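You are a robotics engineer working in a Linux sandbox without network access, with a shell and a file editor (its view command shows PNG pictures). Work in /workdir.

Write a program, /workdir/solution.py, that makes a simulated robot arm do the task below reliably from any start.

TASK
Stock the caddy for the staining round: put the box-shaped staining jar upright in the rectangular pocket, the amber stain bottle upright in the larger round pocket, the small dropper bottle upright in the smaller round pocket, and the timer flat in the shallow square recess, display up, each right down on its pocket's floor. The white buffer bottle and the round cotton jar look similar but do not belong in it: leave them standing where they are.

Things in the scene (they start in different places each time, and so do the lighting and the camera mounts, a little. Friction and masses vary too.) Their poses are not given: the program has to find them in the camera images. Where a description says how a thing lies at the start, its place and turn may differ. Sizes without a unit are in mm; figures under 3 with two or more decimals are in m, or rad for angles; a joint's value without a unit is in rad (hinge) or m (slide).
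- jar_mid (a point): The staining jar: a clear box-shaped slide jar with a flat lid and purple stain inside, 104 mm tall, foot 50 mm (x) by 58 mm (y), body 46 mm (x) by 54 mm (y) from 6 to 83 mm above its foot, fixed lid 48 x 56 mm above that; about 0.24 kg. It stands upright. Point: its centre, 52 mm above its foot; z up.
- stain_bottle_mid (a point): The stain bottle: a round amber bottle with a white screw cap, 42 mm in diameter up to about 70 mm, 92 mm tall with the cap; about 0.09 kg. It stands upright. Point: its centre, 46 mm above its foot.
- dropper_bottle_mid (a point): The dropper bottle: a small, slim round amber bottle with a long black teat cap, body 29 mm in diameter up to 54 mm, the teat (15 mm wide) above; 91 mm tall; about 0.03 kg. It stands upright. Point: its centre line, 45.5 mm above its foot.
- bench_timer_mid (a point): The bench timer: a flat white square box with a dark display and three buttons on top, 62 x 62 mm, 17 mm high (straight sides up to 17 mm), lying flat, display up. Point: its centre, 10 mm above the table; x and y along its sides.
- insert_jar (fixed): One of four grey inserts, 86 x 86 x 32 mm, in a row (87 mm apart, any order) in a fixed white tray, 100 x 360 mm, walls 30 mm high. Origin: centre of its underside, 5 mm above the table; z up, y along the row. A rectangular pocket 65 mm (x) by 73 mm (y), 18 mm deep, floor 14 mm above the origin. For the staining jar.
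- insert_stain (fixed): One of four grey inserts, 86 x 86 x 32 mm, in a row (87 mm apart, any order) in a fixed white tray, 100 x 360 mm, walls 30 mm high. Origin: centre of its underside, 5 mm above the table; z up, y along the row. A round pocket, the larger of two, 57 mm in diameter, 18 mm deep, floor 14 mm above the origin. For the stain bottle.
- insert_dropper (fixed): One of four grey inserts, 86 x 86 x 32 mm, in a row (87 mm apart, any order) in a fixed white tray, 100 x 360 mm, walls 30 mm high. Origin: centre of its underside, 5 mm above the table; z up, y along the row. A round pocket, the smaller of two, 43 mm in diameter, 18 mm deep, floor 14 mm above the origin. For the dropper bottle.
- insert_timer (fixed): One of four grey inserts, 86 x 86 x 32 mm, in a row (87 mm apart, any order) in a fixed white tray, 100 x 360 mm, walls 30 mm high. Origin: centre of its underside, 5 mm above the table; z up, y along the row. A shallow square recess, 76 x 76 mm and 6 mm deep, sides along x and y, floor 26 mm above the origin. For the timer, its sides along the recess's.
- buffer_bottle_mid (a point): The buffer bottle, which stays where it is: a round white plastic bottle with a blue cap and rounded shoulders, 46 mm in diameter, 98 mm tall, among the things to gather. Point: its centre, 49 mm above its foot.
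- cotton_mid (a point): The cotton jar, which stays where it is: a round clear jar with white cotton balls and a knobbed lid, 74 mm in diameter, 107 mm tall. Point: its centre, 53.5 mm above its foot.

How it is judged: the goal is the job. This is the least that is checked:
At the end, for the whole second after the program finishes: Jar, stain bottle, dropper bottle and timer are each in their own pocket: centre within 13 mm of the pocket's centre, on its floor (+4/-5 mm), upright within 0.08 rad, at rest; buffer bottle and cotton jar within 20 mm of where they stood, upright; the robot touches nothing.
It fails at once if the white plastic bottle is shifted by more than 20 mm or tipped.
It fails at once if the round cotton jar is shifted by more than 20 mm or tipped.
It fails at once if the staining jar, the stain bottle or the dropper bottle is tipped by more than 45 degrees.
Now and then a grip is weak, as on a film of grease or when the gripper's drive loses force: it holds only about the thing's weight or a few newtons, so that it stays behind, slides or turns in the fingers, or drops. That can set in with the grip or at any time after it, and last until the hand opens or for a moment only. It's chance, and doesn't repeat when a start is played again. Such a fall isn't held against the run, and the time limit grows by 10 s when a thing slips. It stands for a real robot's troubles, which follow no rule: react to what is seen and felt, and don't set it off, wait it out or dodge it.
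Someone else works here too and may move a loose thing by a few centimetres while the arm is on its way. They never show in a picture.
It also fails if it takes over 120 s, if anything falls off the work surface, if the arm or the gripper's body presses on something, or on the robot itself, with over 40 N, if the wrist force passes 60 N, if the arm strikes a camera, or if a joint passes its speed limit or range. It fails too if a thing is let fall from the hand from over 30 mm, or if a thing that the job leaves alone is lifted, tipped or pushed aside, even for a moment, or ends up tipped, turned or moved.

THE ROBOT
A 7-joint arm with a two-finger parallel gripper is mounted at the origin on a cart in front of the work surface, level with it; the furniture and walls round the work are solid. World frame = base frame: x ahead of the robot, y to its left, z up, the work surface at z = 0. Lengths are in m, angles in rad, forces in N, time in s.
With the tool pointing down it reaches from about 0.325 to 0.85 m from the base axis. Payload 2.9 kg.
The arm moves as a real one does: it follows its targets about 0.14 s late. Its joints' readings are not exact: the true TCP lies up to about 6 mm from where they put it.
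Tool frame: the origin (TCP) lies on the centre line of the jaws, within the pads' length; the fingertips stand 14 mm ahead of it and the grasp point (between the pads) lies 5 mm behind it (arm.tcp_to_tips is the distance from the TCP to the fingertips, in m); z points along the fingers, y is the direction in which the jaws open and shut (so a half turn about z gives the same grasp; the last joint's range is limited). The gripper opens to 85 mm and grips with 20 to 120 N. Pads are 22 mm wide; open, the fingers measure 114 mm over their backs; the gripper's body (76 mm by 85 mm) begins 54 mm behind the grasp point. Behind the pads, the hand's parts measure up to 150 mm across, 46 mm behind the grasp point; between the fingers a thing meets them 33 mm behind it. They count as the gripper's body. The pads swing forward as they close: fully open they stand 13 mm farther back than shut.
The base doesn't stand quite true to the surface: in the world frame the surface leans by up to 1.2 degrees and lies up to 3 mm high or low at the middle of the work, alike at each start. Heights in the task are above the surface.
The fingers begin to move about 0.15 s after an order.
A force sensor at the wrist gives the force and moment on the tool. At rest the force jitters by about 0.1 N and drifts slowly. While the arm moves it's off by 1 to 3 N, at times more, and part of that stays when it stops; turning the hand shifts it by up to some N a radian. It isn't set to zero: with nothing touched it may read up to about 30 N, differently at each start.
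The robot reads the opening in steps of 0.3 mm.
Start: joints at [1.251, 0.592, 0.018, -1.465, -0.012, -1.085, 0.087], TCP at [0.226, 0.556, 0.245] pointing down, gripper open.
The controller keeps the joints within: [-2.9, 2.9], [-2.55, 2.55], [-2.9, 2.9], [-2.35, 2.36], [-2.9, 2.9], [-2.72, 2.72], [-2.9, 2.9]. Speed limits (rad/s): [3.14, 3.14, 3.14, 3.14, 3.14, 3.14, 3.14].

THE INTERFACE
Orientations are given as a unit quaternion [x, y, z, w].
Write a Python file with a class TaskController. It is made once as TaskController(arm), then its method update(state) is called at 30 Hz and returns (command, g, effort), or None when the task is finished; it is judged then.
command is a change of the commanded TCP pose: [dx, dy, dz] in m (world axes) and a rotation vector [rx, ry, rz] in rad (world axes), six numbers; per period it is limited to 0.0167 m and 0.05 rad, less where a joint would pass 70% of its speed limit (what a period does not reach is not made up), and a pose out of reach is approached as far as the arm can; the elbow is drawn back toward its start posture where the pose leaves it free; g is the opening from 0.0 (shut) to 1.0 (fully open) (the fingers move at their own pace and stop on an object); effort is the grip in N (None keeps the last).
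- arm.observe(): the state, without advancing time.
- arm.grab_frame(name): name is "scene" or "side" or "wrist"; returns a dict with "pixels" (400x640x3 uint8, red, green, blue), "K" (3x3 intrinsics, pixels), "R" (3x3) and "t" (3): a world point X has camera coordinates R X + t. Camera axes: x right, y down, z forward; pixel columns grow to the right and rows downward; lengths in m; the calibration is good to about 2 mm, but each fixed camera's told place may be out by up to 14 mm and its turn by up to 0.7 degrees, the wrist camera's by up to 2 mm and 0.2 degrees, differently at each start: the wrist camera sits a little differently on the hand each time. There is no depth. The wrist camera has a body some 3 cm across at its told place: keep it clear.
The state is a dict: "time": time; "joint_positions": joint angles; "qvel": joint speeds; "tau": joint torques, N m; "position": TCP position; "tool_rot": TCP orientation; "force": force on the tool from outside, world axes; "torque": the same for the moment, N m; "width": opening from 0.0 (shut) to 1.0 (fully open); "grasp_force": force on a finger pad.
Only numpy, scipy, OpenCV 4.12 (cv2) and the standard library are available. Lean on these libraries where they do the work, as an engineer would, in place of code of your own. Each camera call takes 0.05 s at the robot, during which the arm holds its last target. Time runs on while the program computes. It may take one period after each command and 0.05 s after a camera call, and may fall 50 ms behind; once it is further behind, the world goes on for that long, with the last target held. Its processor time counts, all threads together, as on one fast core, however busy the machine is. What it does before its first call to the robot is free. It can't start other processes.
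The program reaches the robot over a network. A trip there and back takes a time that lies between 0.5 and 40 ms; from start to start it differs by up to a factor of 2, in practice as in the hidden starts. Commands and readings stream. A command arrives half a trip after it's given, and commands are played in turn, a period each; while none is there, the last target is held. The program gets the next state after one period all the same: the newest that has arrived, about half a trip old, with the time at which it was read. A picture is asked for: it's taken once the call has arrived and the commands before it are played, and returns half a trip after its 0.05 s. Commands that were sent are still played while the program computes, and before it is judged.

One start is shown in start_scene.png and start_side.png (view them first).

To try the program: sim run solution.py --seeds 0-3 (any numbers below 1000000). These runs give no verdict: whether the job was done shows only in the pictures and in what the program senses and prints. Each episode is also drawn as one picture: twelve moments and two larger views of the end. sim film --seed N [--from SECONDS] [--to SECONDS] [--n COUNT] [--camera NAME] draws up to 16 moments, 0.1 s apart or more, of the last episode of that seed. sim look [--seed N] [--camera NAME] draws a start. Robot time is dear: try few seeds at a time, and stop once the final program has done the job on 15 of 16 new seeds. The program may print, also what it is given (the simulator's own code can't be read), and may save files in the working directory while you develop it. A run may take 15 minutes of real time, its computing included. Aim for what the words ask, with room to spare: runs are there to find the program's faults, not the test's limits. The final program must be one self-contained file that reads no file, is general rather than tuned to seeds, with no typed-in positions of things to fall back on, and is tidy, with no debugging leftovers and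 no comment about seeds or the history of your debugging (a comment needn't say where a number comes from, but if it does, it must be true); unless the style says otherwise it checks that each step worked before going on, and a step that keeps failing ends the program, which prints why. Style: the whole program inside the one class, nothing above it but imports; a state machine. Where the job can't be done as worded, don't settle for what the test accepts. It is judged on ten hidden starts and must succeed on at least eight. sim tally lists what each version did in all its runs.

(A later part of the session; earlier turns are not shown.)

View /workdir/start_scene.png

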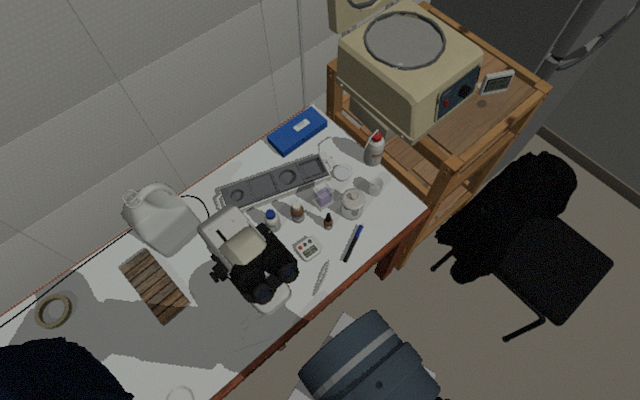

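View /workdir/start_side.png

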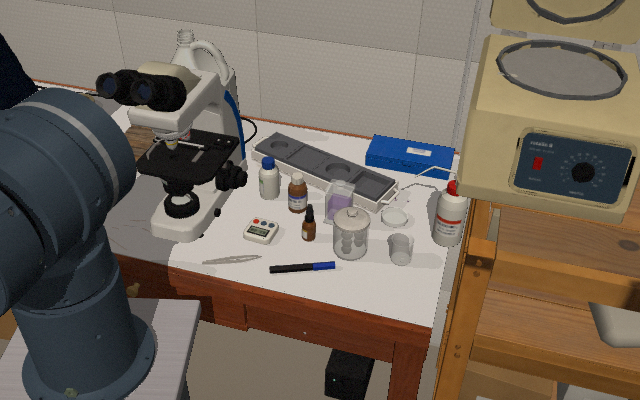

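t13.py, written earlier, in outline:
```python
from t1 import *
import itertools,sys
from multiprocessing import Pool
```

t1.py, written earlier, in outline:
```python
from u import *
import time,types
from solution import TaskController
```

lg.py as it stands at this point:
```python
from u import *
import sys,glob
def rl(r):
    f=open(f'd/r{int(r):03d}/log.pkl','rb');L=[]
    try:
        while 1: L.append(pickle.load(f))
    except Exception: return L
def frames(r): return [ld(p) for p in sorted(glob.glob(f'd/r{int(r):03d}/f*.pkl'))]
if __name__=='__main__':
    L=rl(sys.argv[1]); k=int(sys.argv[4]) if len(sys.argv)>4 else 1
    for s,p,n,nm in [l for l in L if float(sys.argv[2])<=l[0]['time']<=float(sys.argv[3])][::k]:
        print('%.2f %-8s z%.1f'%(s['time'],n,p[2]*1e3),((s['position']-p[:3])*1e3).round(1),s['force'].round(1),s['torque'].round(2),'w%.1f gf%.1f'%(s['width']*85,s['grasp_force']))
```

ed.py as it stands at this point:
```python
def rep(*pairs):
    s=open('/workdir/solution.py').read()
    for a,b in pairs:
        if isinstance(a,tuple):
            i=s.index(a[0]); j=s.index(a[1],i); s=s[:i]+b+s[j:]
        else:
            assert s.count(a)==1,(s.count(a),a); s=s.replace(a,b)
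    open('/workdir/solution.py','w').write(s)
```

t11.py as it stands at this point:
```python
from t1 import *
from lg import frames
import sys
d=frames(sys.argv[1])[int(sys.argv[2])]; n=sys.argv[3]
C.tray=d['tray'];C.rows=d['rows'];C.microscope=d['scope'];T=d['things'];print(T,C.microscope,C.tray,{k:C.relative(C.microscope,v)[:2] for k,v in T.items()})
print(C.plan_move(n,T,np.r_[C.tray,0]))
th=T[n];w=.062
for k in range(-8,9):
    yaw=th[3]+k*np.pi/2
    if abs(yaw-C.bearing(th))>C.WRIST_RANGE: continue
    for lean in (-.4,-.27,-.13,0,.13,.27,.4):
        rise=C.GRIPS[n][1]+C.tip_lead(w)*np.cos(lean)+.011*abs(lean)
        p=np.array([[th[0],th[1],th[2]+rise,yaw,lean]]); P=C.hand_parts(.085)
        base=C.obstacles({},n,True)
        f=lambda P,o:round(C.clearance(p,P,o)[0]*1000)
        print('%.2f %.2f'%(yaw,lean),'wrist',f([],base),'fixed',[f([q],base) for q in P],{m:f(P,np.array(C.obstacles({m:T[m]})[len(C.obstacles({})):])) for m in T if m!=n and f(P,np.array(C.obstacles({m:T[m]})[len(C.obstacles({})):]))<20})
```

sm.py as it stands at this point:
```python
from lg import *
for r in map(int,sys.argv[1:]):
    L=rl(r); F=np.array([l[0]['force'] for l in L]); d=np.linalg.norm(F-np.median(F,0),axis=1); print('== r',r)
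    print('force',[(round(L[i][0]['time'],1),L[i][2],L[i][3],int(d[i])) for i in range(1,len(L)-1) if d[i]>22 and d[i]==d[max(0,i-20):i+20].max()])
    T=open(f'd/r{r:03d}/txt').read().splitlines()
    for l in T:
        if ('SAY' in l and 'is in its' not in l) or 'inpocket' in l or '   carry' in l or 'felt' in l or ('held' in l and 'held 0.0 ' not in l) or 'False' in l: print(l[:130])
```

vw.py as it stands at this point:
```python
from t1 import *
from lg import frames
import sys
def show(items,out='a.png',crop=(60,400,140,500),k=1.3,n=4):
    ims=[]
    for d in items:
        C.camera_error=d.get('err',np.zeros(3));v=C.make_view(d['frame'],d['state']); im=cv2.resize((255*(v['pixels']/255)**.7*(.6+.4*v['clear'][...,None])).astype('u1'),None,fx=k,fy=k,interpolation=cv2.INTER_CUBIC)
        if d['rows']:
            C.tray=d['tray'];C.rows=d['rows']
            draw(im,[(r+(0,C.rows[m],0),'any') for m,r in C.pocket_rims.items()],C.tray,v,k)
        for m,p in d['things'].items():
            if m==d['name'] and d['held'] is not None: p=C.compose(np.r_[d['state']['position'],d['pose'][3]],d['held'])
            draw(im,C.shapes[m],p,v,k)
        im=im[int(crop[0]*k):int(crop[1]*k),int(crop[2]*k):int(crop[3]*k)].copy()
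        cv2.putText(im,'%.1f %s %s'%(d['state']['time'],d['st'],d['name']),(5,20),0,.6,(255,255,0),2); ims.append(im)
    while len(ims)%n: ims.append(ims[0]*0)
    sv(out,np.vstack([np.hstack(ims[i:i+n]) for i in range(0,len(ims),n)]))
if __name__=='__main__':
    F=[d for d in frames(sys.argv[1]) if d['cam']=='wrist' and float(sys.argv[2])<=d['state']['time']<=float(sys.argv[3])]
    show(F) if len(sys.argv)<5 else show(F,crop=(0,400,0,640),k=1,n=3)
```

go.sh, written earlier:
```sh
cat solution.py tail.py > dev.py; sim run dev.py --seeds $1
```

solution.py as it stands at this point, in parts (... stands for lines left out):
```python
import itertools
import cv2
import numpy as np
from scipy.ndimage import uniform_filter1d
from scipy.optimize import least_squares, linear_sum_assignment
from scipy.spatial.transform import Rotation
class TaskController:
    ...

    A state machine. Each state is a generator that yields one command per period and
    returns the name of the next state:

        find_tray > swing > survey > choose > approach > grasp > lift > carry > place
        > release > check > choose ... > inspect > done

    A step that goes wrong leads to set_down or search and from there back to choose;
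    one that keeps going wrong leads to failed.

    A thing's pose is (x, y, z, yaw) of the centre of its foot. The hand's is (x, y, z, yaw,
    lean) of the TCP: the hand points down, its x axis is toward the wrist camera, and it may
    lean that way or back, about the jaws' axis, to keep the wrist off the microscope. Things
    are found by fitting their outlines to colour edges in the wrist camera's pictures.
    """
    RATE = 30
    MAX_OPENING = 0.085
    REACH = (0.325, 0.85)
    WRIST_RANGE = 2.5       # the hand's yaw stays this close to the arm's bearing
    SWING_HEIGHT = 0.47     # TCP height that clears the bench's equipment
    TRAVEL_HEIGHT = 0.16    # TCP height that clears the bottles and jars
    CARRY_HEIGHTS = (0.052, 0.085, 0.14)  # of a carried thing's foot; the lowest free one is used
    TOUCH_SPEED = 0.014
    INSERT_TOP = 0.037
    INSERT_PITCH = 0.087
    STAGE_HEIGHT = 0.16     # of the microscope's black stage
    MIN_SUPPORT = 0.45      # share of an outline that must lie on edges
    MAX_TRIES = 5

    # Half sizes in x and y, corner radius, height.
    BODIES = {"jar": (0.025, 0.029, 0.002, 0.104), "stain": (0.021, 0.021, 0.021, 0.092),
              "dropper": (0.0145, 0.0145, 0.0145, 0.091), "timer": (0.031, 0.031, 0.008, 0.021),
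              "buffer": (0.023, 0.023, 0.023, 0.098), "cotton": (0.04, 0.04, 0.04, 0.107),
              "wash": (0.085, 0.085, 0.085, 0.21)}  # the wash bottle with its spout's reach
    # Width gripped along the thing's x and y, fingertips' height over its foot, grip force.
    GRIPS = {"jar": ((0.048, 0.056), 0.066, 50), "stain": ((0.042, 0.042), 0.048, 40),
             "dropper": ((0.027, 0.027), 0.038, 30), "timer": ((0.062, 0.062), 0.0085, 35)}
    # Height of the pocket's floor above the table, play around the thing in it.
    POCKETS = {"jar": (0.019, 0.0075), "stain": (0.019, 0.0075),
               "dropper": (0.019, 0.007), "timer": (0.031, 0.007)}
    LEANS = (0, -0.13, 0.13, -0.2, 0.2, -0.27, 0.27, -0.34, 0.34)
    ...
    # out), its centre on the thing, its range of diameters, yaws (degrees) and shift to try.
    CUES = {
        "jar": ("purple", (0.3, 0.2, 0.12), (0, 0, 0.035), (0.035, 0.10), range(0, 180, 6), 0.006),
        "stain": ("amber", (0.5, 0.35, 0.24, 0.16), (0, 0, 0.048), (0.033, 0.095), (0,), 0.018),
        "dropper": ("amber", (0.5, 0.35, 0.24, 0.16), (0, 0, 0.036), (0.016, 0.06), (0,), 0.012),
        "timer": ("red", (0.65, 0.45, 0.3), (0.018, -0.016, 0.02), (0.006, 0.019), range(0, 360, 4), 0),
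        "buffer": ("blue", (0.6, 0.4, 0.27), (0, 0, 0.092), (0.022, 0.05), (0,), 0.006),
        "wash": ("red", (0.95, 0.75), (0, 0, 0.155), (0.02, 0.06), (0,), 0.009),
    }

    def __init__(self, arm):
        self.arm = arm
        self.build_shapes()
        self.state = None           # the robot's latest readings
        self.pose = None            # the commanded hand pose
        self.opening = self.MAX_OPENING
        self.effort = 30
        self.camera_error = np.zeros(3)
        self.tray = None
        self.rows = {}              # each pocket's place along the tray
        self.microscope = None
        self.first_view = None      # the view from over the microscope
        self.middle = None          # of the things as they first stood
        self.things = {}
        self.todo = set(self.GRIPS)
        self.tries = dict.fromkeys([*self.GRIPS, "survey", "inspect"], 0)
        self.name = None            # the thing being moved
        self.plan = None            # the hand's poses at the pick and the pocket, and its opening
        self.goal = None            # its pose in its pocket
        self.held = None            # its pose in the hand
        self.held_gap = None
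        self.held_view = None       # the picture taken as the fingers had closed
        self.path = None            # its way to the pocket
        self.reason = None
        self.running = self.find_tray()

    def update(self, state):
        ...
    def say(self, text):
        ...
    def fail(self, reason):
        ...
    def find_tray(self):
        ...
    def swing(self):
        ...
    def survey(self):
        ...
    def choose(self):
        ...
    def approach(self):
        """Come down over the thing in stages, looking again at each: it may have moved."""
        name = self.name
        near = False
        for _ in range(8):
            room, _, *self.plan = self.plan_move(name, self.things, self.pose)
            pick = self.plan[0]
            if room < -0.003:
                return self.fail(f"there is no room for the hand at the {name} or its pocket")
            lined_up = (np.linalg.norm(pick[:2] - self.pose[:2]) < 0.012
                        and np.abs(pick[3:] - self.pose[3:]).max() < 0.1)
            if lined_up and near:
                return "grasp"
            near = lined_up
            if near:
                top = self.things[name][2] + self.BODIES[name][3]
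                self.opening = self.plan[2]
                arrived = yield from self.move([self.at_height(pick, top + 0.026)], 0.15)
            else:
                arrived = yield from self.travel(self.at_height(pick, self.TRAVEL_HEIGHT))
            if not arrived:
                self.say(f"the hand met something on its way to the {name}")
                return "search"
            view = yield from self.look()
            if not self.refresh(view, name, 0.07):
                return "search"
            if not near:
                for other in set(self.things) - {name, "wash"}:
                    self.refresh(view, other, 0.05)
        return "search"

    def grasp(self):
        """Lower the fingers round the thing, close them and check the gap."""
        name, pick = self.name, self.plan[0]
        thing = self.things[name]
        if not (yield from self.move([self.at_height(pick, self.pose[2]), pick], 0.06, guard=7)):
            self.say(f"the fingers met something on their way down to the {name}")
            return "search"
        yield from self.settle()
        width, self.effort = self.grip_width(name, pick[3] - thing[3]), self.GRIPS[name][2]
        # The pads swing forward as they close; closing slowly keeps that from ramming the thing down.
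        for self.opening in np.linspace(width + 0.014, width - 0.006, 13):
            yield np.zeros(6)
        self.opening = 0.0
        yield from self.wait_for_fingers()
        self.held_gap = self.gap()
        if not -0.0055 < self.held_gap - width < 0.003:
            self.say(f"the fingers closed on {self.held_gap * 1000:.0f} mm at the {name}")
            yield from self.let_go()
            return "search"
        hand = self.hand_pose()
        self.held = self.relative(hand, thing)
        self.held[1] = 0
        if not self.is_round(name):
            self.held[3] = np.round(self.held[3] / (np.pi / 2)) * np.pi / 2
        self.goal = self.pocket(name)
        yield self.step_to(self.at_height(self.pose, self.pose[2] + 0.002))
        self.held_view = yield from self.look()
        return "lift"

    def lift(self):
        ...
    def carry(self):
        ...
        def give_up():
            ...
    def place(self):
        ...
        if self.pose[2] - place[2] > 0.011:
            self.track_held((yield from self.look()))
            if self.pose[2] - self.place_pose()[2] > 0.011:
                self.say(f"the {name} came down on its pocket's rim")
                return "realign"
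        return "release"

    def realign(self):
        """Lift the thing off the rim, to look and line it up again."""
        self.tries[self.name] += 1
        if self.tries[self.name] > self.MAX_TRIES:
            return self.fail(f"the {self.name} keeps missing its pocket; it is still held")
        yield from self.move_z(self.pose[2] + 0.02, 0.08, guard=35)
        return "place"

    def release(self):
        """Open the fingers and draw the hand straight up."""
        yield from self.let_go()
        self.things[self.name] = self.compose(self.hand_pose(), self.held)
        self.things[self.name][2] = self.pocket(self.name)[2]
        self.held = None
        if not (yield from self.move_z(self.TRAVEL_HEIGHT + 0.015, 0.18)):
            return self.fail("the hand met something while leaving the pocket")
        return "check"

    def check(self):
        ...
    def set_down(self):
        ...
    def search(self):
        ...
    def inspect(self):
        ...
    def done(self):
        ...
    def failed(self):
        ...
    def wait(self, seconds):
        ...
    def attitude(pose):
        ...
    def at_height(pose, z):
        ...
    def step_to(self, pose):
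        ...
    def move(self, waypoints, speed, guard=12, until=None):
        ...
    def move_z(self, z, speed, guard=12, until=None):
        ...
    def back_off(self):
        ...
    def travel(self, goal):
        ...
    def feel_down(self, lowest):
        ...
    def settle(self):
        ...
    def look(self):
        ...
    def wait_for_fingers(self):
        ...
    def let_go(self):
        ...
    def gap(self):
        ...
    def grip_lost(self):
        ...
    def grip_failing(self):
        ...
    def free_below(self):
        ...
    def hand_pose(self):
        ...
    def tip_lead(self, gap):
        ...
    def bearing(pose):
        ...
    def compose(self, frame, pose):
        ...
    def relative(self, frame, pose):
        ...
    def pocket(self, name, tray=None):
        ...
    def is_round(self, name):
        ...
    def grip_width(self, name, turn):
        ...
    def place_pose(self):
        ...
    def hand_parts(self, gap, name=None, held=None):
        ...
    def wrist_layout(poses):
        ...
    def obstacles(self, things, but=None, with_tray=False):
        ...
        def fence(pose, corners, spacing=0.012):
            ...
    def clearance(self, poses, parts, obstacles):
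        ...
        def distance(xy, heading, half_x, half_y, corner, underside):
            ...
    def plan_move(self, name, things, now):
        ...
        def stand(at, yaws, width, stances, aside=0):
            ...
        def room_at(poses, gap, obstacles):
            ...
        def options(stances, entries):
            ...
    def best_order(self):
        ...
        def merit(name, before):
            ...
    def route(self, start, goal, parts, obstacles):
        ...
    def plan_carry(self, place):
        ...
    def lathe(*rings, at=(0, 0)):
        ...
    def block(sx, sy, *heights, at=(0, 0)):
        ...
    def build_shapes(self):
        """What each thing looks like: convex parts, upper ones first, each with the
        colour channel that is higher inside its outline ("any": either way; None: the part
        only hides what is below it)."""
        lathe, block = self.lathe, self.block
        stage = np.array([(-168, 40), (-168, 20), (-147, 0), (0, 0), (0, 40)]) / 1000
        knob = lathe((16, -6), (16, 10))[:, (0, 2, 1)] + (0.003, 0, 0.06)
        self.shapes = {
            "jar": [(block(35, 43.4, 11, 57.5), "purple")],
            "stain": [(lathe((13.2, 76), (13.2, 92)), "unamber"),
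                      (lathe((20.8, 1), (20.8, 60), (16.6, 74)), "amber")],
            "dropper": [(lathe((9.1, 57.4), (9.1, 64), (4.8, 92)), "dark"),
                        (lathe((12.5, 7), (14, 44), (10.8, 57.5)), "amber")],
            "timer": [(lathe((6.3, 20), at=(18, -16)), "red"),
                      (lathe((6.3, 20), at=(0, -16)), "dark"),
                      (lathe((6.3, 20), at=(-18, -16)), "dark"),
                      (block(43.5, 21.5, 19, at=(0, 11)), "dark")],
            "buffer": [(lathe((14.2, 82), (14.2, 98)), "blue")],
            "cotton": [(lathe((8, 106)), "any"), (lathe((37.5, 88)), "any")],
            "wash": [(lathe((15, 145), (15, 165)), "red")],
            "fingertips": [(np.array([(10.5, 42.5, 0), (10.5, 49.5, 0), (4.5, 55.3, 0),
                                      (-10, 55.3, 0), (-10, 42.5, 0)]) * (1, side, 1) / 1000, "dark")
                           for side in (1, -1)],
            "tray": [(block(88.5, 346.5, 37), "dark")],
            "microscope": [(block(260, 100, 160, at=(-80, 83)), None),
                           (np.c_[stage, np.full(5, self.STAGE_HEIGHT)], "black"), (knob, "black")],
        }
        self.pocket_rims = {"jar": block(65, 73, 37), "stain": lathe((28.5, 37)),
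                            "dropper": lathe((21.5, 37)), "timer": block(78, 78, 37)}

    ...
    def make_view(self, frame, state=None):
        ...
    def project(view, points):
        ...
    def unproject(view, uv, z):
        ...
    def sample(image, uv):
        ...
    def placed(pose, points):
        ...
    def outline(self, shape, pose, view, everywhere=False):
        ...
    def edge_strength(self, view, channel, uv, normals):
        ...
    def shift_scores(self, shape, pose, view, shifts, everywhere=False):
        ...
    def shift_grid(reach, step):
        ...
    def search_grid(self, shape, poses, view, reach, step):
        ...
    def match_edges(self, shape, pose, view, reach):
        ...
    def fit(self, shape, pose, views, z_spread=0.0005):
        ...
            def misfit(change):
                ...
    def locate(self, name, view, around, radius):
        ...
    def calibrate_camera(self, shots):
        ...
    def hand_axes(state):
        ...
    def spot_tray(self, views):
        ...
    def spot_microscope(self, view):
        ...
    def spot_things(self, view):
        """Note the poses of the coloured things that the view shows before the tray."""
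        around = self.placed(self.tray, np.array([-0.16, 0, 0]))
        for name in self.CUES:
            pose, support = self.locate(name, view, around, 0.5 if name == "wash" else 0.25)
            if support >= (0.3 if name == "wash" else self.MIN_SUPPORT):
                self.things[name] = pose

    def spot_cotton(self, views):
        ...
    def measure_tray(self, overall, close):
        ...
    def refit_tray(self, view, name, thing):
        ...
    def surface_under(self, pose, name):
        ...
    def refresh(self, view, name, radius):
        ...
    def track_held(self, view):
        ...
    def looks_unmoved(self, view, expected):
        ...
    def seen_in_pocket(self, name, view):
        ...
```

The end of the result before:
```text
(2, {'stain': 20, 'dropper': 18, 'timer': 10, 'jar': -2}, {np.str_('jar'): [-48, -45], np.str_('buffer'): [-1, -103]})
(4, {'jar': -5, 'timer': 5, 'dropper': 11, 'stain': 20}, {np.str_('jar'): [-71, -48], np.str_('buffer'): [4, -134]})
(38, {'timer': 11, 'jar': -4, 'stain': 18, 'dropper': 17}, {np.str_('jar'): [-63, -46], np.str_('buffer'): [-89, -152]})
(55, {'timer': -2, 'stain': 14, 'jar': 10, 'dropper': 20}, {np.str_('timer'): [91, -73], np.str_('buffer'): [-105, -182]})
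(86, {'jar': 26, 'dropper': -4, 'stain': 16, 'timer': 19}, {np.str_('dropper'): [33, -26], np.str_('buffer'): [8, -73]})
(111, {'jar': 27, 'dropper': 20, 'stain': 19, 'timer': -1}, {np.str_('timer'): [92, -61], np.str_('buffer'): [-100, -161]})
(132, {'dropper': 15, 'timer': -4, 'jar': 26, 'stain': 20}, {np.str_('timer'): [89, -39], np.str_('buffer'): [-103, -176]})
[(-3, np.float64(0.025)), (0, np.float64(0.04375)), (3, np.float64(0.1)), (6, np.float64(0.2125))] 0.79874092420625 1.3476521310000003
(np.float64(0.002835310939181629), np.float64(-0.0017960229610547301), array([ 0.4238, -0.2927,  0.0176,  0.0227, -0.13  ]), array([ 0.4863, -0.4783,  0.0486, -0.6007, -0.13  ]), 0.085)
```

```bash
cd /workdir && cat > t14.py <<'E'
from t13 import *
import t13
for seed,n in ((55,'timer'),(132,'timer'),(4,'jar'),(38,'jar')):
    old=C.plan_move; cap={}
    def pm(name,T,now):
        r=old(name,T,now); cap[name]=(r,dict(T)); return r
    C.plan_move=pm; one(seed); C.plan_move=old
    r,T=cap[n]; print(seed,n,r)
    for p,o,g in((r[2],C.obstacles(T,n,True),r[4]),(r[3],C.obstacles(T,n),.078)):
        f=lambda P:round(C.clearance(p[None],P,o)[0]*1000)
        print('   bend %.2f'%C.wrist_layout(p[None])[3][0],f([]),[f([q]) for q in C.hand_parts(g)])
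E
python3 t14.py
```

```text
55 timer (np.float64(-0.0023078066455904656), np.float64(0.0013070184232134565), array([ 0.515 , -0.3062,  0.0164, -1.0709,  0.    ]), array([ 0.6393, -0.2596,  0.0474, -0.5872,  0.    ]), 0.085)
   bend 0.59 10 [-2, 5, 10, 4, 6, 10, 10, 10, 10, 10, 10, 10]
   bend 0.77 40 [40, 40, 40, 35, 34, 40, 40, 40, 40, 40, 40, 40]
132 timer (np.float64(-0.0042568542200966675), np.float64(-0.0014514094885099524), array([ 0.5214, -0.2731,  0.0164,  0.0396,  0.    ]), array([ 0.6181, -0.2559,  0.0474, -0.5082,  0.    ]), 0.085)
   bend 0.58 6 [-4, 5, 6, 4, 6, 6, 6, 6, 6, 6, 6, 6]
   bend 0.74 40 [40, 40, 40, 37, 36, 40, 28, 28, 37, 37, 40, 40]
4 jar (np.float64(-0.005464383012443719), np.float64(-0.007234846701108459), array([ 0.3632, -0.2407,  0.0766, -1.111 ,  0.13  ]), array([ 0.5095, -0.4934,  0.0956, -0.4736,  0.13  ]), 0.085)
   bend 0.60 7 [7, 4, 0, -5, -3, 5, 4, 6, 7, 7, 7, 7]
   bend 0.94 29 [29, 29, 29, 29, 29, 29, 29, 29, 29, 29, 29, 29]
38 jar (np.float64(-0.00380433726618783), np.float64(-0.007826971191829436), array([ 0.3716, -0.2405,  0.0787, -1.0325,  0.2   ]), array([ 0.6247, -0.27  ,  0.0977, -2.0827,  0.2   ]), 0.078)
   bend 0.69 25 [6, 2, -1, -4, -3, 4, 4, 7, 25, 11, 25, 25]
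   bend 0.83 40 [38, 35, 28, 26, 34, 36, 40, 40, 40, 40, 40, 40]
```

```bash
cd /workdir && cat > t15.py <<'E'
from t1 import *
from lg import frames
ims=[]
for r in (3,4,7,8,9,12,13,14):
    F=frames(r); d=[f for f in F if f['st']=='survey'][-1]; e=F[-1]; C.camera_error=e.get('err',np.zeros(3))
    v=C.make_view(d['frame'],d['state'])
    y,x=np.meshgrid(np.arange(.02,-.38,-.001),np.arange(.1,-.25,-.001))
    im=C.sample(v['pixels'],C.project(v,C.placed(e['scope'],np.dstack([x,y,x*0+.005]))))
    for a in(0,100,200,300): cv2.line(im,(20+a,0),(20+a,350),(0,255,0),1);cv2.line(im,(0,a),(400,a),(0,255,0),1)
    ims.append(im)
sv('a.png',np.vstack([np.hstack(ims[:4]),np.hstack(ims[4:])]))
E
python3 t15.py
```

View /workdir/a.png

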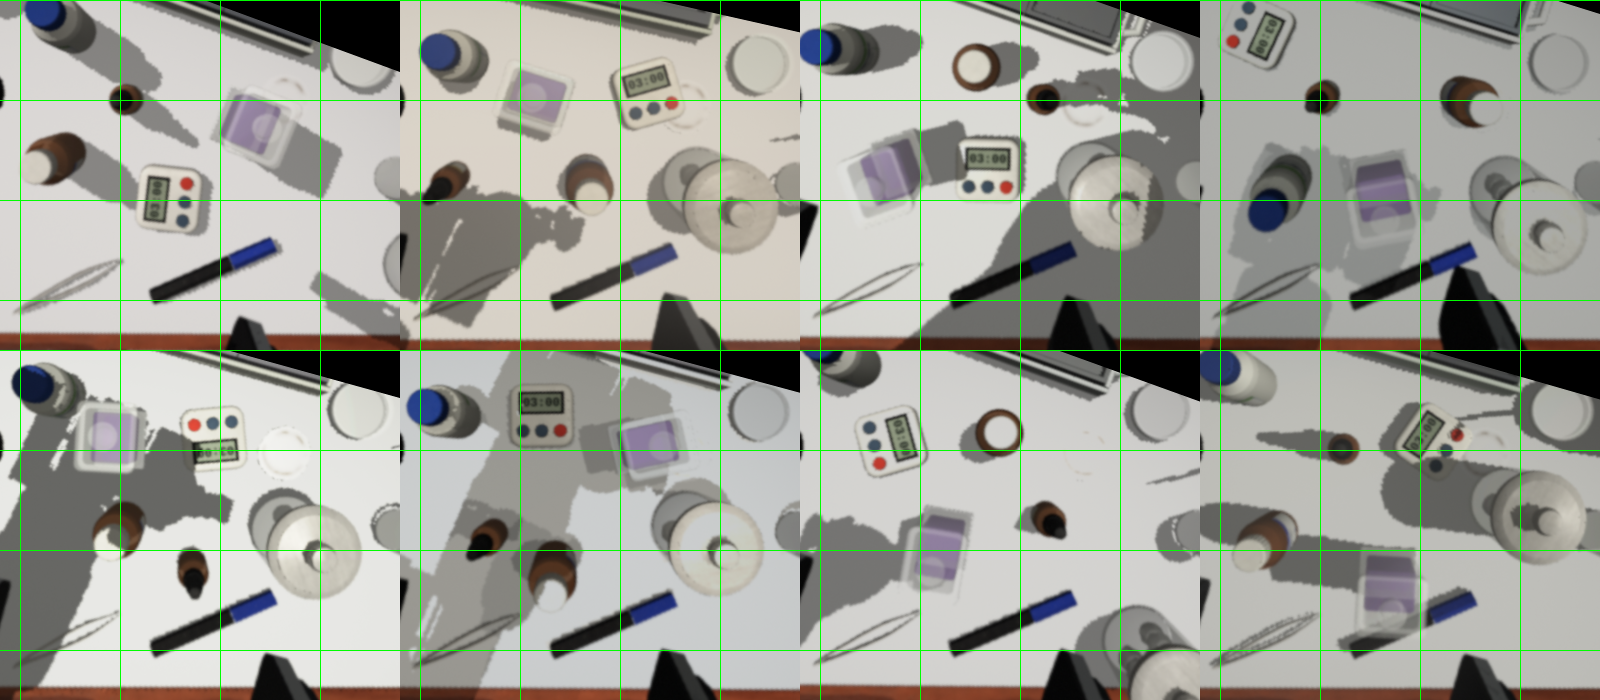

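```bash
cd /workdir && cat > e.py <<'E'
from ed import rep
rep(('''              "wash": (0.085, 0.085, 0.085, 0.21)}  # the wash bottle with its spout's reach
''','''              "pen": (0.067, 0.007, 0.002, 0.015),
              "wash": (0.085, 0.085, 0.085, 0.21)}  # the wash bottle with its spout's reach
'''),
('''        "wash": ("red",''','''        "pen": ("blue", (0.6, 0.4), (0.042, 0, 0.007), (0.04, 0.062), range(0, 360, 4), 0),
        "wash": ("red",'''),
('''            "wash": [(lathe''','''            "pen": [(block(50, 14, 7, at=(42, 0)), "blue"), (block(84, 13, 7, at=(-25, 0)), "dark")],
            "wash": [(lathe'''),
('- {name, "wash"}','- {name, "wash", "pen"}'),
('0.5 if name == "wash" else 0.25','0.5 if name == "wash" else 0.3'),
(('    def realign(self):','    def release'),'''    def realign(self):
        """Lift the thing off the rim, to line it up again or to take it afresh."""
        self.misses += 1
        yield from self.move_z(self.pose[2] + 0.02, 0.08, guard=35)
        if self.misses < 2:
            return "place"
        height, path = self.plan_carry(self.plan[0])
        if (yield from self.move_z(height, 0.1, until=self.grip_lost)):
            yield from self.move(path, 0.16, until=self.grip_lost)
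        return "set_down"

'''),
('''        self.goal = self.pocket(name)
        yield self.step''','''        self.goal, self.misses = self.pocket(name), 0
        yield self.step'''),
('''        self.reason = None
''','''        self.misses = 0             # times it has come down on the pocket's rim
        self.reason = None
'''),
('''        A step that goes''' if 0 else '''    A step that goes wrong leads to set_down or search and from there back to choose;
    one that keeps going wrong leads to failed.''','''    A step that goes wrong leads to realign, set_down or search, which try it again; one that
    keeps going wrong leads to failed.'''),
)
E
python3 e.py; cat > t16.py <<'E'
from t1 import *
from lg import frames
for r in (3,4,7,8,9,11,12,13,14):
    F=frames(r); S=[f for f in F if f['st']=='survey']; e=F[-1]; C.camera_error=e.get('err',np.zeros(3)); C.tray=e['tray']
    for d in (S[-3],S[-1]):
        v=C.make_view(d['frame'],d['state']); t=time.time(); p,s=C.locate('pen',v,C.placed(C.tray, np.array([-0.16, 0, 0])),.3)
        print(r,p,round(s,2),round(time.time()-t,2),end=' | ')
    print()
E
python3 t16.py; python3 t11.py 13 -1 timer | sed -n 2p
```

```text
3 [ 0.2233 -0.3579 -0.0001  4.8496] 0.59 0.06 | 3 [ 0.2239 -0.355  -0.0001  4.866 ] 0.52 0.07 | 
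4 [ 0.2267 -0.3547  0.0009  4.8717] 0.56 0.04 | 4 [ 0.2264 -0.3531  0.0009  4.8688] 0.51 0.03 | 
7 [ 0.2283 -0.3578  0.0017  4.8705] 0.74 0.05 | 7 [ 0.2276 -0.3542  0.0017  4.8704] 0.53 0.09 | 
8 [ 0.2288 -0.3565  0.001   4.8442] 0.73 0.03 | 8 [ 0.2307 -0.3543  0.0009  4.8691] 0.53 0.03 | 
9 [ 0.2279 -0.3551  0.0005  4.8684] 0.56 0.03 | 9 [ 0.228  -0.354   0.0005  4.869 ] 0.52 0.07 | 
11 [ 0.2288 -0.356   0.0003  4.8607] 0.7 0.04 | 11 [ 0.2277 -0.354   0.0003  4.8726] 0.54 0.07 | 
12 [ 0.2285 -0.3576  0.0007  4.8686] 0.57 0.03 | 12 [ 0.2283 -0.3552  0.0007  4.8692] 0.54 0.06 | 
13 [ 0.228  -0.3564 -0.0001  4.8607] 0.79 0.07 | 13 [ 0.2292 -0.3545 -0.0001  4.8305] 0.45 0.07 | 
14 [ 0.2276 -0.3556  0.0007  4.8645] 0.75 0.05 | 14 [ 0.2276 -0.3542  0.0007  4.8722] 0.57 0.07 | 
(np.float64(0.002835310939181629), np.float64(-0.0017960229610547301), array([ 0.4238, -0.2927,  0.0176,  0.0227, -0.13  ]), array([ 0.4863, -0.4783,  0.0486, -0.6007, -0.13  ]), 0.085)
```

```bash
cd /workdir && cat > t17.py <<'E'
from t1 import *
from lg import frames
V=[]
for r in (3,4,8,13,14):
    F=frames(r); S=[f for f in F if f['st']=='survey']; e=F[-1]; C.camera_error=e.get('err',np.zeros(3))
    V.append(C.make_view(S[-1]['frame'],S[-1]['state']))
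for cw in (14,15,16,17):
  for bw in (13,14,15,16):
    sh=[(C.block(50,cw,7,at=(42,0)),'blue'),(C.block(84,bw,7,at=(-25,0)),'dark')]
    print(cw,bw,np.round([C.fit(sh,np.array([.228,-.354,0,4.868]),[v])[1] for v in V],2))
E
python3 t17.py
```

```text
14 13 [0.51 0.44 0.49 0.51 0.56]
14 14 [0.56 0.53 0.56 0.53 0.61]
14 15 [0.76 0.67 0.76 0.76 0.75]
14 16 [0.78 0.77 0.87 0.81 0.76]
15 13 [0.54 0.5  0.55 0.54 0.65]
15 14 [0.6  0.52 0.68 0.56 0.77]
15 15 [0.88 0.76 0.83 0.82 0.91]
15 16 [0.84 0.86 0.87 0.86 0.92]
16 13 [0.64 0.63 0.63 0.63 0.72]
16 14 [0.86 0.64 0.7  0.69 0.81]
16 15 [0.95 0.88 0.92 0.93 0.89]
16 16 [0.95 0.93 0.93 0.95 0.89]
17 13 [0.66 0.64 0.65 0.67 0.71]
17 14 [0.91 0.67 0.65 0.71 0.8 ]
17 15 [0.94 0.87 0.92 0.93 0.9 ]
17 16 [0.94 0.92 0.95 0.93 0.89]
```

```bash
cd /workdir && cat > e.py <<'E'
from ed import rep
rep(('block(50, 14, 7, at=(42, 0))','block(50, 16, 7, at=(42, 0))'),('block(84, 13, 7,','block(84, 15.5, 7,'),('(0.067, 0.007, 0.002, 0.015)','(0.067, 0.008, 0.002, 0.016)'))
E
python3 e.py; sh go.sh 21,23,24,25; python3 sm.py 15 16 17 18
```

```text
seed 21: ran (71.5 s, 4.57 s of it while the program computed)
  peaks (forces smoothed over 0.04 s; joint_speed as a share of its limit): {'wrist_N': 22.25, 'joint_speed': 0.31}
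  printed:
    /workdir/d/r015
      26.2 s  the stain is in its pocket
      38.8 s  the timer is in its pocket
      52.1 s  the dropper is in its pocket
      67.2 s  the jar is in its pocket
      69.5 s  done: all four things are seen in their pockets
seed 23: ran (75.73 s, 6.03 s of it while the program computed)
  peaks (forces smoothed over 0.04 s; joint_speed as a share of its limit): {'wrist_N': 25.47, 'joint_speed': 0.37}; upsets: ['jar was moved 27 mm at 9.2 s']
  printed:
    /workdir/d/r017
      29.1 s  the jar is in its pocket
      41.1 s  the timer is in its pocket
      55.9 s  the stain is in its pocket
      71.5 s  the dropper is in its pocket
      73.8 s  done: all four things are seen in their pockets
seed 24: ran (13.44 s, 1.76 s of it while the program computed)
  peaks (forces smoothed over 0.04 s; joint_speed as a share of its limit): {'wrist_N': 1.87, 'joint_speed': 0.29}
  printed:
    /workdir/d/r016
      12.0 s  giving up: the microscope was not found, so the hand cannot come down safely
seed 25: ran (81.43 s, 4.97 s of it while the program computed)
  peaks (forces smoothed over 0.04 s; joint_speed as a share of its limit): {'wrist_N': 24.71, 'joint_speed': 0.32}
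  printed:
    /workdir/d/r018
      17.9 s  the grip on the dropper gave way while lifting
      25.1 s  the grip on the dropper gave way while lifting
      38.5 s  the dropper is in its pocket
      51.5 s  the stain is in its pocket
      63.9 s  the timer is in its pocket
      76.8 s  the jar is in its pocket
      79.5 s  done: all four things are seen in their pockets
seed 21 drawn, picture: /workdir/pics/film_25_21.png
seed 23 drawn, picture: /workdir/pics/film_25_23.png
seed 24 drawn, picture: /workdir/pics/film_25_24.png
seed 25 drawn, picture: /workdir/pics/film_25_25.png
4 run
== r 15
force [(31.0, 'grasp', 'timer', 26), (37.0, 'place', 'timer', 26)]
 17.56   carry 0.052 room 0.027
 24.66   felt 2.5 mm above lowest
 26.23   inpocket stain True [ 2.137 -0.067] tray [ 4.332 -0.38 ] sup 0.64
 31.58   carry 0.052 room 0.002
 37.14   felt 6.7 mm above lowest
 38.84   inpocket timer True [ 3.845 -2.172] tray [-1.362 -0.306] sup 0.99
 43.92   carry 0.052 room 0.020
 50.52   felt 5.0 mm above lowest
 52.12   inpocket dropper True [0.477 0.255] tray [ 0.34  -0.825] sup 0.72
 57.05   carry 0.14 room 0.023
 65.72   felt 4.7 mm above lowest
 67.15   inpocket jar True [1.241 0.363] tray [0.879 0.564] sup 0.62
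 69.55   inpocket jar True [1.679 0.457] tray [ 0.999 -1.194] sup 0.81
 69.55   inpocket stain True [ 2.917 -0.045] tray [ 1.085 -1.175] sup 0.66
 69.55   inpocket dropper True [-1.096  1.416] tray [ 0.857 -1.166] sup 0.85
 69.55   inpocket timer True [ 3.486 -1.836] tray [ 0.717 -1.162] sup 0.99
 69.55 SAY done: all four things are seen in their pockets
== r 16
force []
 12.03 SAY giving up: the microscope was not found, so the hand cannot come down safely
== r 17
force [(18.1, 'grasp', 'jar', 27), (39.5, 'release', 'timer', 25)]
 18.74   carry 0.14 room 0.001
 27.68   felt 4.8 mm above lowest
 29.15   inpocket jar True [ 1.62  -0.139] tray [ 1.645 -0.937] sup 0.87
 34.69   carry 0.052 room 0.016
 39.38   felt 6.3 mm above lowest
 41.08   inpocket timer True [ 3.068 -0.369] tray [-1.911 -0.172] sup 1.00
 48.18   carry 0.052 room 0.015
 54.31   felt 5.5 mm above lowest
 55.88   inpocket stain True [ 0.1   -0.512] tray [-0.896  0.133] sup 0.84
 61.08   carry 0.14 room 0.010
 69.94   felt 4.1 mm above lowest
 71.54   inpocket dropper True [0.652 1.766] tray [1.666 0.415] sup 0.71
 73.79   inpocket jar True [ 2.401 -1.978] tray [-0.017 -1.331] sup 0.94
 73.79   inpocket stain True [-0.339 -1.135] tray [-0.264 -1.28 ] sup 0.63
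 73.79   inpocket dropper True [ 0.886 -2.467] tray [-0.06  -1.275] sup 0.90
 73.79   inpocket timer True [2.621 0.134] tray [-0.444 -1.339] sup 1.00
 73.79 SAY done: all four things are seen in their pockets
== r 18
force [(62.3, 'release', 'timer', 26)]
 17.88   carry 0.053 room 0.019
 17.88 SAY the grip on the dropper gave way while lifting
 18.81   felt 7.6 mm above lowest
 25.14   carry 0.053 room 0.016
 25.14 SAY the grip on the dropper gave way while lifting
 26.31   felt 0.4 mm above lowest
 30.77   carry 0.053 room 0.015
 36.94   felt 4.5 mm above lowest
 38.54   inpocket dropper True [0.88  0.365] tray [ 2.583 -1.157] sup 0.76
 43.76   carry 0.053 room 0.017
 49.92   felt 4.5 mm above lowest
 51.49   inpocket stain True [ 1.346 -0.325] tray [ 1.102 -1.178] sup 0.83
 56.67   carry 0.053 room 0.026
 62.13   felt 5.0 mm above lowest
 63.87   inpocket timer True [ 0.5   -0.388] tray [-1.577 -1.49 ] sup 0.99
 68.90   carry 0.053 room 0.020
 75.40   felt 4.8 mm above lowest
 76.83   inpocket jar True [ 1.313 -0.73 ] tray [-3.003 -1.764] sup 0.88
 79.47   inpocket jar True [ 1.47  -0.337] tray [ 0.135 -0.213] sup 0.89
 79.47   inpocket stain True [1.892 0.915] tray [-0.06  -0.291] sup 0.68
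 79.47   inpocket dropper True [ 0.749 -0.847] tray [-0.161 -0.22 ] sup 0.65
 79.47   inpocket timer True [0.246 0.019] tray [ 0.016 -0.248] sup 1.00
 79.47 SAY done: all four things are seen in their pockets
```

```bash
cd /workdir && python3 vw.py 16 0 13 x; python3 lg.py 18 17.0 19.5 3;  python3 lg.py 18 24.3 25.6 3
```

View /workdir/a.png

```text
17.01 grasp    z51.9 [-0.4  0.  -1. ] [ 0.1 -3.5  4.4] [0.16 0.12 0.05] w26.6 gf17.5
17.11 grasp    z51.9 [-0.4 -0.  -1. ] [ 0.2 -2.8  8.7] [0.34 0.14 0.05] w25.8 gf29.7
17.21 grasp    z51.9 [-0.5  0.1 -1.3] [ 0.1 -3.2  5.2] [0.1  0.03 0.04] w25.8 gf31.2
17.31 grasp    z51.9 [-1.1  0.4 -1.8] [ 0.4 -3.9  1.2] [0.06 0.02 0.05] w27.5 gf5.9
17.41 grasp    z51.9 [-1.2  0.5 -2. ] [ 0.7 -3.7  1.3] [ 0.07 -0.01  0.05] w27.7 gf4.5
17.51 grasp    z53.9 [-1.3  0.6 -4.2] [ 0.3 -3.6  1.2] [ 0.08 -0.02  0.05] w27.7 gf4.6
17.61 grasp    z53.9 [-1.4  0.7 -4.2] [ 0.6 -3.8  0.3] [0.08 0.02 0.05] w27.7 gf4.5
17.71 grasp    z53.9 [-0.6  0.2 -2.5] [ 0.8 -4.   0.2] [0.08 0.01 0.05] w27.7 gf4.3
17.81 grasp    z53.9 [ 0.2 -0.2 -0.9] [ 0.7 -3.7  0.5] [0.09 0.03 0.05] w27.7 gf4.0
17.98 set_down z53.9 [ 0.9 -0.6  0. ] [ 0.5 -3.9  0.8] [0.09 0.02 0.05] w24.7 gf28.0
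18.07 set_down z53.9 [ 1.  -0.6  0. ] [ 1.1 -3.9  1.1] [ 0.07 -0.    0.06] w24.7 gf28.0
18.24 set_down z53.0 [ 0.5 -0.3  0.9] [ 1.2 -3.8  2.3] [ 0.08 -0.13  0.05] w24.7 gf28.4
18.34 set_down z51.6 [ 0.5 -0.3  2.3] [ 1.2 -3.9  2.9] [ 0.07 -0.11  0.04] w24.7 gf28.5
18.44 set_down z50.2 [ 0.5 -0.3  3.6] [ 1.2 -4.   3.7] [ 0.05 -0.15  0.05] w24.7 gf28.8
18.54 set_down z48.8 [ 0.4 -0.3  5. ] [ 1.5 -4.2  5.8] [ 0.02 -0.2   0.04] w24.7 gf29.2
18.64 set_down z53.6 [0. 0. 0.] [ 0.1 -5.   6.6] [-0.12  0.12  0.06] w24.7 gf29.3
18.74 set_down z54.6 [ 0.2 -0.4 -1.1] [-0.  -4.7  7. ] [-0.1   0.17  0.06] w24.7 gf29.3
18.84 set_down z54.6 [ 0.3 -0.7 -1.1] [ 1.  -4.3  6.9] [ 0.02 -0.01  0.05] w24.7 gf29.3
18.94 set_down z54.6 [ 0.3 -0.8 -1.1] [ 0.6 -4.3  7.3] [0.03 0.01 0.05] w24.7 gf29.4
19.04 set_down z54.6 [-0.  -0.2 -1.8] [ 0.2 -3.7  0.6] [0.1  0.05 0.06] w33.2 gf0.0
19.14 set_down z54.6 [ 0.3 -0.2 -1.5] [ 0.6 -4.   1.7] [0.08 0.   0.05] w40.7 gf0.0
19.24 set_down z54.6 [-1.4  0.6 -1.9] [ 0.1 -3.8  0.6] [0.1  0.05 0.05] w40.7 gf0.0
24.31 grasp    z51.9 [-0.3  0.1 -0.7] [ 0.4 -3.8  0.7] [0.1  0.02 0.06] w33.0 gf0.0
24.41 grasp    z51.9 [-0.3  0.1 -0.8] [ 0.9 -3.6  1.4] [ 0.11 -0.01  0.06] w28.0 gf1.5
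24.51 grasp    z51.9 [-0.2 -0.1 -0.5] [ 0.2 -2.6  7.3] [0.37 0.09 0.05] w25.3 gf29.4
24.61 grasp    z51.9 [-0.  -0.1 -0.5] [ 0.3 -3.6  1.8] [0.13 0.08 0.05] w25.3 gf29.8
24.71 grasp    z51.9 [-0.2 -0.  -0.9] [ 0.4 -3.6  0.8] [0.1  0.05 0.05] w26.9 gf6.5
24.81 grasp    z51.9 [-0.8  0.4 -1.3] [ 0.6 -3.8  0.8] [0.08 0.03 0.05] w27.5 gf1.8
24.91 grasp    z53.9 [-1.1  0.5 -3.5] [ 0.5 -3.8  0.7] [0.09 0.02 0.06] w27.5 gf1.5
25.01 grasp    z53.9 [-1.   0.5 -3.5] [ 0.8 -3.8  0.9] [0.1  0.01 0.05] w27.5 gf1.5
25.11 grasp    z53.9 [-1.   0.4 -3.5] [ 0.7 -3.6  0.8] [0.11 0.02 0.06] w27.5 gf1.5
25.27 set_down z53.9 [-0.2 -0.  -2.2] [ 1.2 -3.6  0.8] [0.09 0.02 0.06] w27.5 gf0.7
25.38 set_down z53.9 [ 0.4 -0.4 -0.9] [ 0.3 -3.8  1.2] [0.09 0.04 0.06] w26.9 gf1.5
25.54 set_down z52.5 [ 1.  -0.6  1.3] [ 0.6 -3.7  1.1] [0.1  0.04 0.06] w26.4 gf1.5
```

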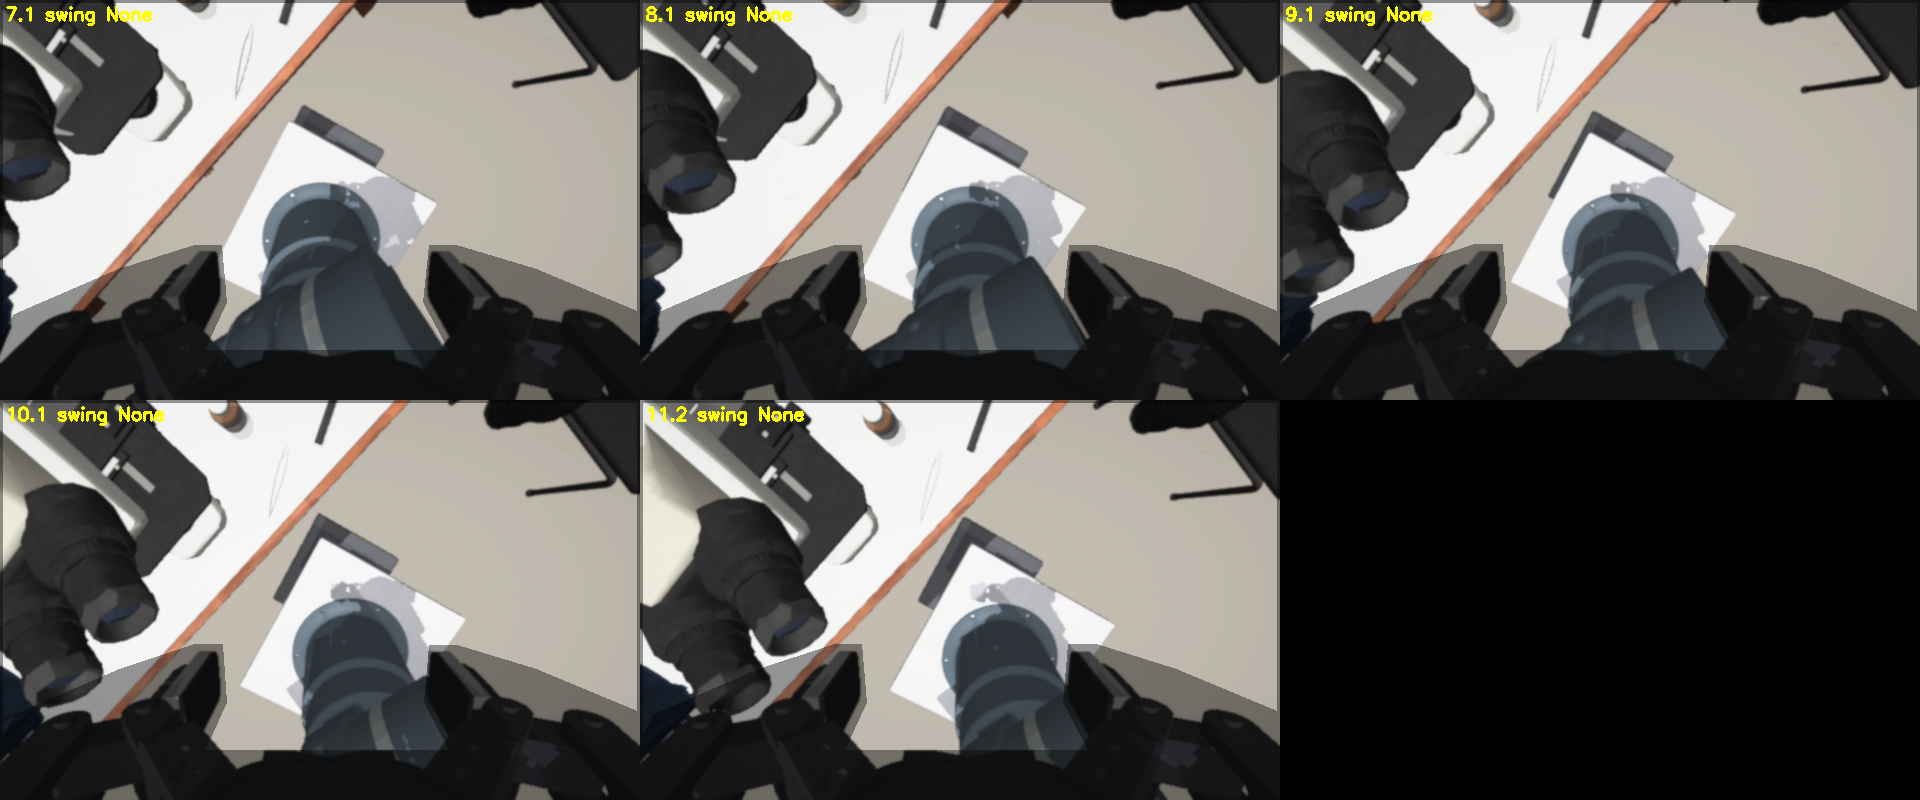

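```bash
cd /workdir && cat > t18.py <<'E'
from t1 import *
from lg import frames
F=frames(16); print(F[2]['tray'])
O=[ortho(d['frame'],.037,0,1,-1,1,.0025) for d in F[:2]]
sv('a.png',np.hstack([np.vstack([d['frame']['pixels'] for d in F[:2]]),*O]))
E
python3 t18.py; sim look --help
```

View /workdir/a.png

```text
[ 0.11   -0.315   0.     -0.2094]
usage: sim look [-h] [--seed SEED] [--camera CAMERA]

options:
  -h, --help       show this help message and exit
  --seed SEED
  --camera CAMERA
```

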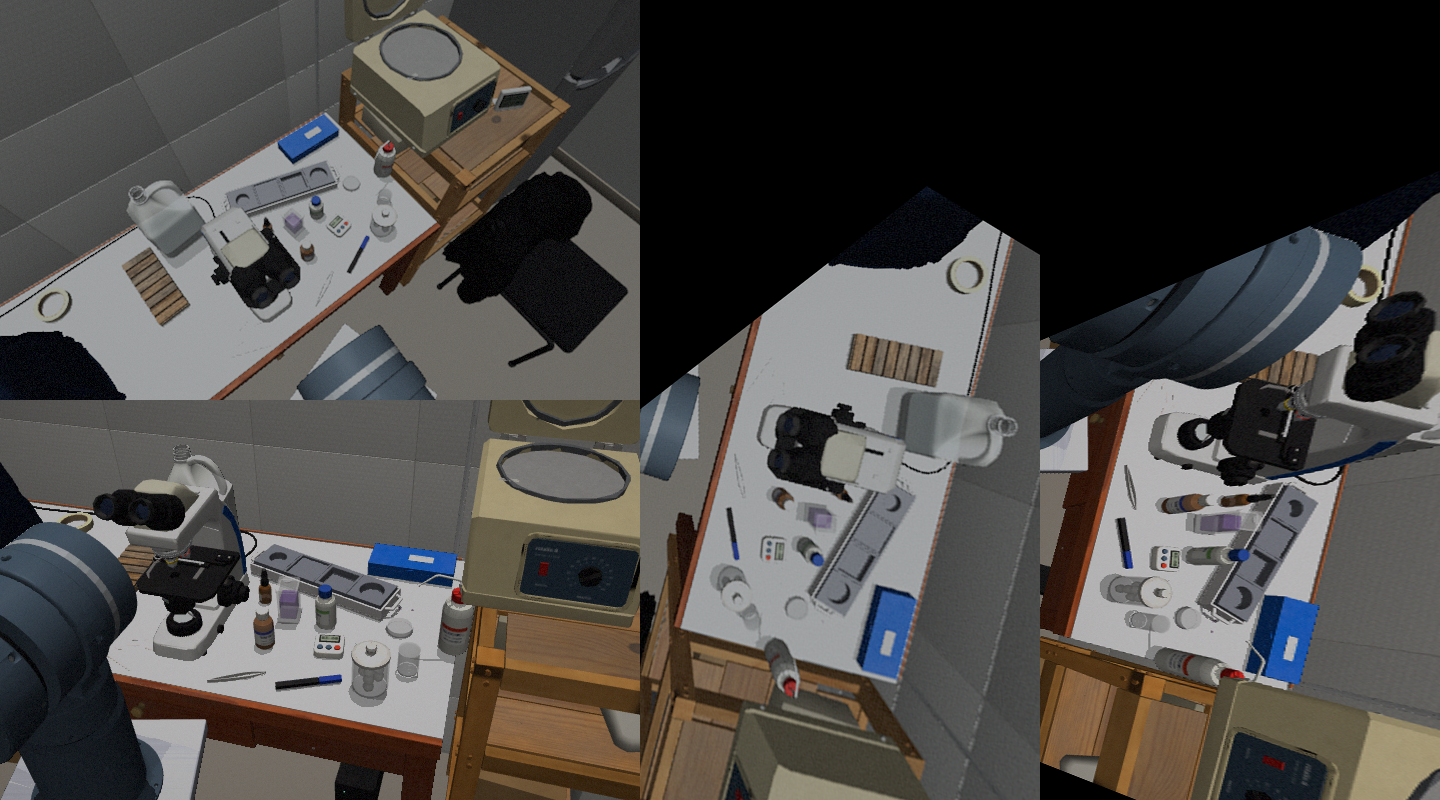

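```bash
cd /workdir && mkdir -p fx && cat > probe_fx.py <<'E'
import pickle, uuid
class TaskController:
    def __init__(s,arm): s.arm=arm
    def update(s,st):
        pickle.dump([s.arm.grab_frame(n) for n in('scene','side')],open(f'/workdir/fx/{uuid.uuid4().hex[:6]}.pkl','wb'))
E
time sim run probe_fx.py --seeds 100-123 | tail -3; ls fx | wc -l
```

```bash
cd /workdir && cat > t19.py <<'E'
from t1 import *
from lg import frames
import glob
FX=[ld(p) for p in sorted(glob.glob('fx/*.pkl'))]+[[d['frame'] for d in frames(r)[:2]] for r in (3,4,7,8,9,11,12,13,14,16,17,18)]
def run(views,mode):
    self=C;cell = 0.005
    x, y = np.meshgrid(np.arange(0, 1, cell), np.arange(-1, 1, cell))
    plane = np.dstack([x, y, np.full_like(x, self.INSERT_TOP)])
    M=[]
    for view in views:
        uv=self.project(view, plane)
        dark = cv2.GaussianBlur(self.sample(view["dark"], uv), (0, 0), 1)
        gy, gx = np.gradient(dark)
        rgb=self.sample(view['rgb'],uv); top=rgb.max(2)
        grey=((np.ptp(rgb,axis=2)<0.2*top)&(top>0.15)).astype('f')
        M.append((np.dstack([gx, gy]) / (np.hypot(gx, gy)[..., None] + 0.03),grey))
    reachable = (np.hypot(x, y) > self.REACH[0]) & (np.hypot(x, y) < self.REACH[1])
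    ku, kv = np.meshgrid(*[np.arange(-38, 39) * cell] * 2);S=[]
    for yaw in np.radians(np.arange(0, 180, 3)):
        c, s = np.cos(yaw), np.sin(yaw)
        strip = ((np.abs(ku * c + kv * s) < 0.045) & (np.abs(kv * c - ku * s) < 0.176)).astype('f')
        ky, kx = np.gradient(strip); side=(ku*c+kv*s>0)
        sc=[]
        for slope,grey in M:
            e=[cv2.filter2D(slope[..., 0], -1, kx*h) + cv2.filter2D(slope[..., 1], -1, ky*h) for h in (side,~side)]
            g=cv2.filter2D(grey,-1,strip/strip.sum())
            v=[e[0]+e[1],np.minimum(*e),(e[0]+e[1])*g**2,np.minimum(*e)*g**2][mode%4]
            sc.append(cv2.dilate(v,np.ones((5,5))).clip(0))
        S.append(reachable*(sc[0]+sc[1] if mode<4 else np.sqrt(sc[0]*sc[1])))
    S=np.max(S,0); near=np.hypot(x-.56,y+.38)<.04; far=np.hypot(x-.56,y+.38)>.07
    return S[near].max()/S[far].max()
def f(fx):
    V=[C.make_view(a) for a in fx]; return [run(V,m) for m in (0,1,2,3,4,6,7)]
from multiprocessing import Pool
R=np.array(Pool(4).map(f,FX)); print(np.sort(R,0)[:6].round(2),np.median(R,0))
E
OMP_NUM_THREADS=1 python3 t19.py
```

```text
seed 123: ran (1.44 s)
  peaks (forces smoothed over 0.04 s; joint_speed as a share of its limit): {'wrist_N': 0.67, 'joint_speed': 0.0}
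24 run
24

real	0m21.659s
user	0m0.029s
sys	0m0.000s
```

```text
[[0.99 0.87 0.71 0.73 0.97 0.3  0.36]
 [1.13 0.97 1.1  0.94 1.07 0.32 0.42]
 [1.13 1.02 1.12 1.02 1.13 0.34 0.43]
 [1.14 1.02 1.15 1.04 1.13 0.37 0.43]
 [1.14 1.07 1.16 1.14 1.17 0.4  0.46]
 [1.16 1.13 1.17 1.15 1.18 0.42 0.47]] [1.2842 1.2989 1.292  1.2663 1.2918 1.2425 1.1905]
```

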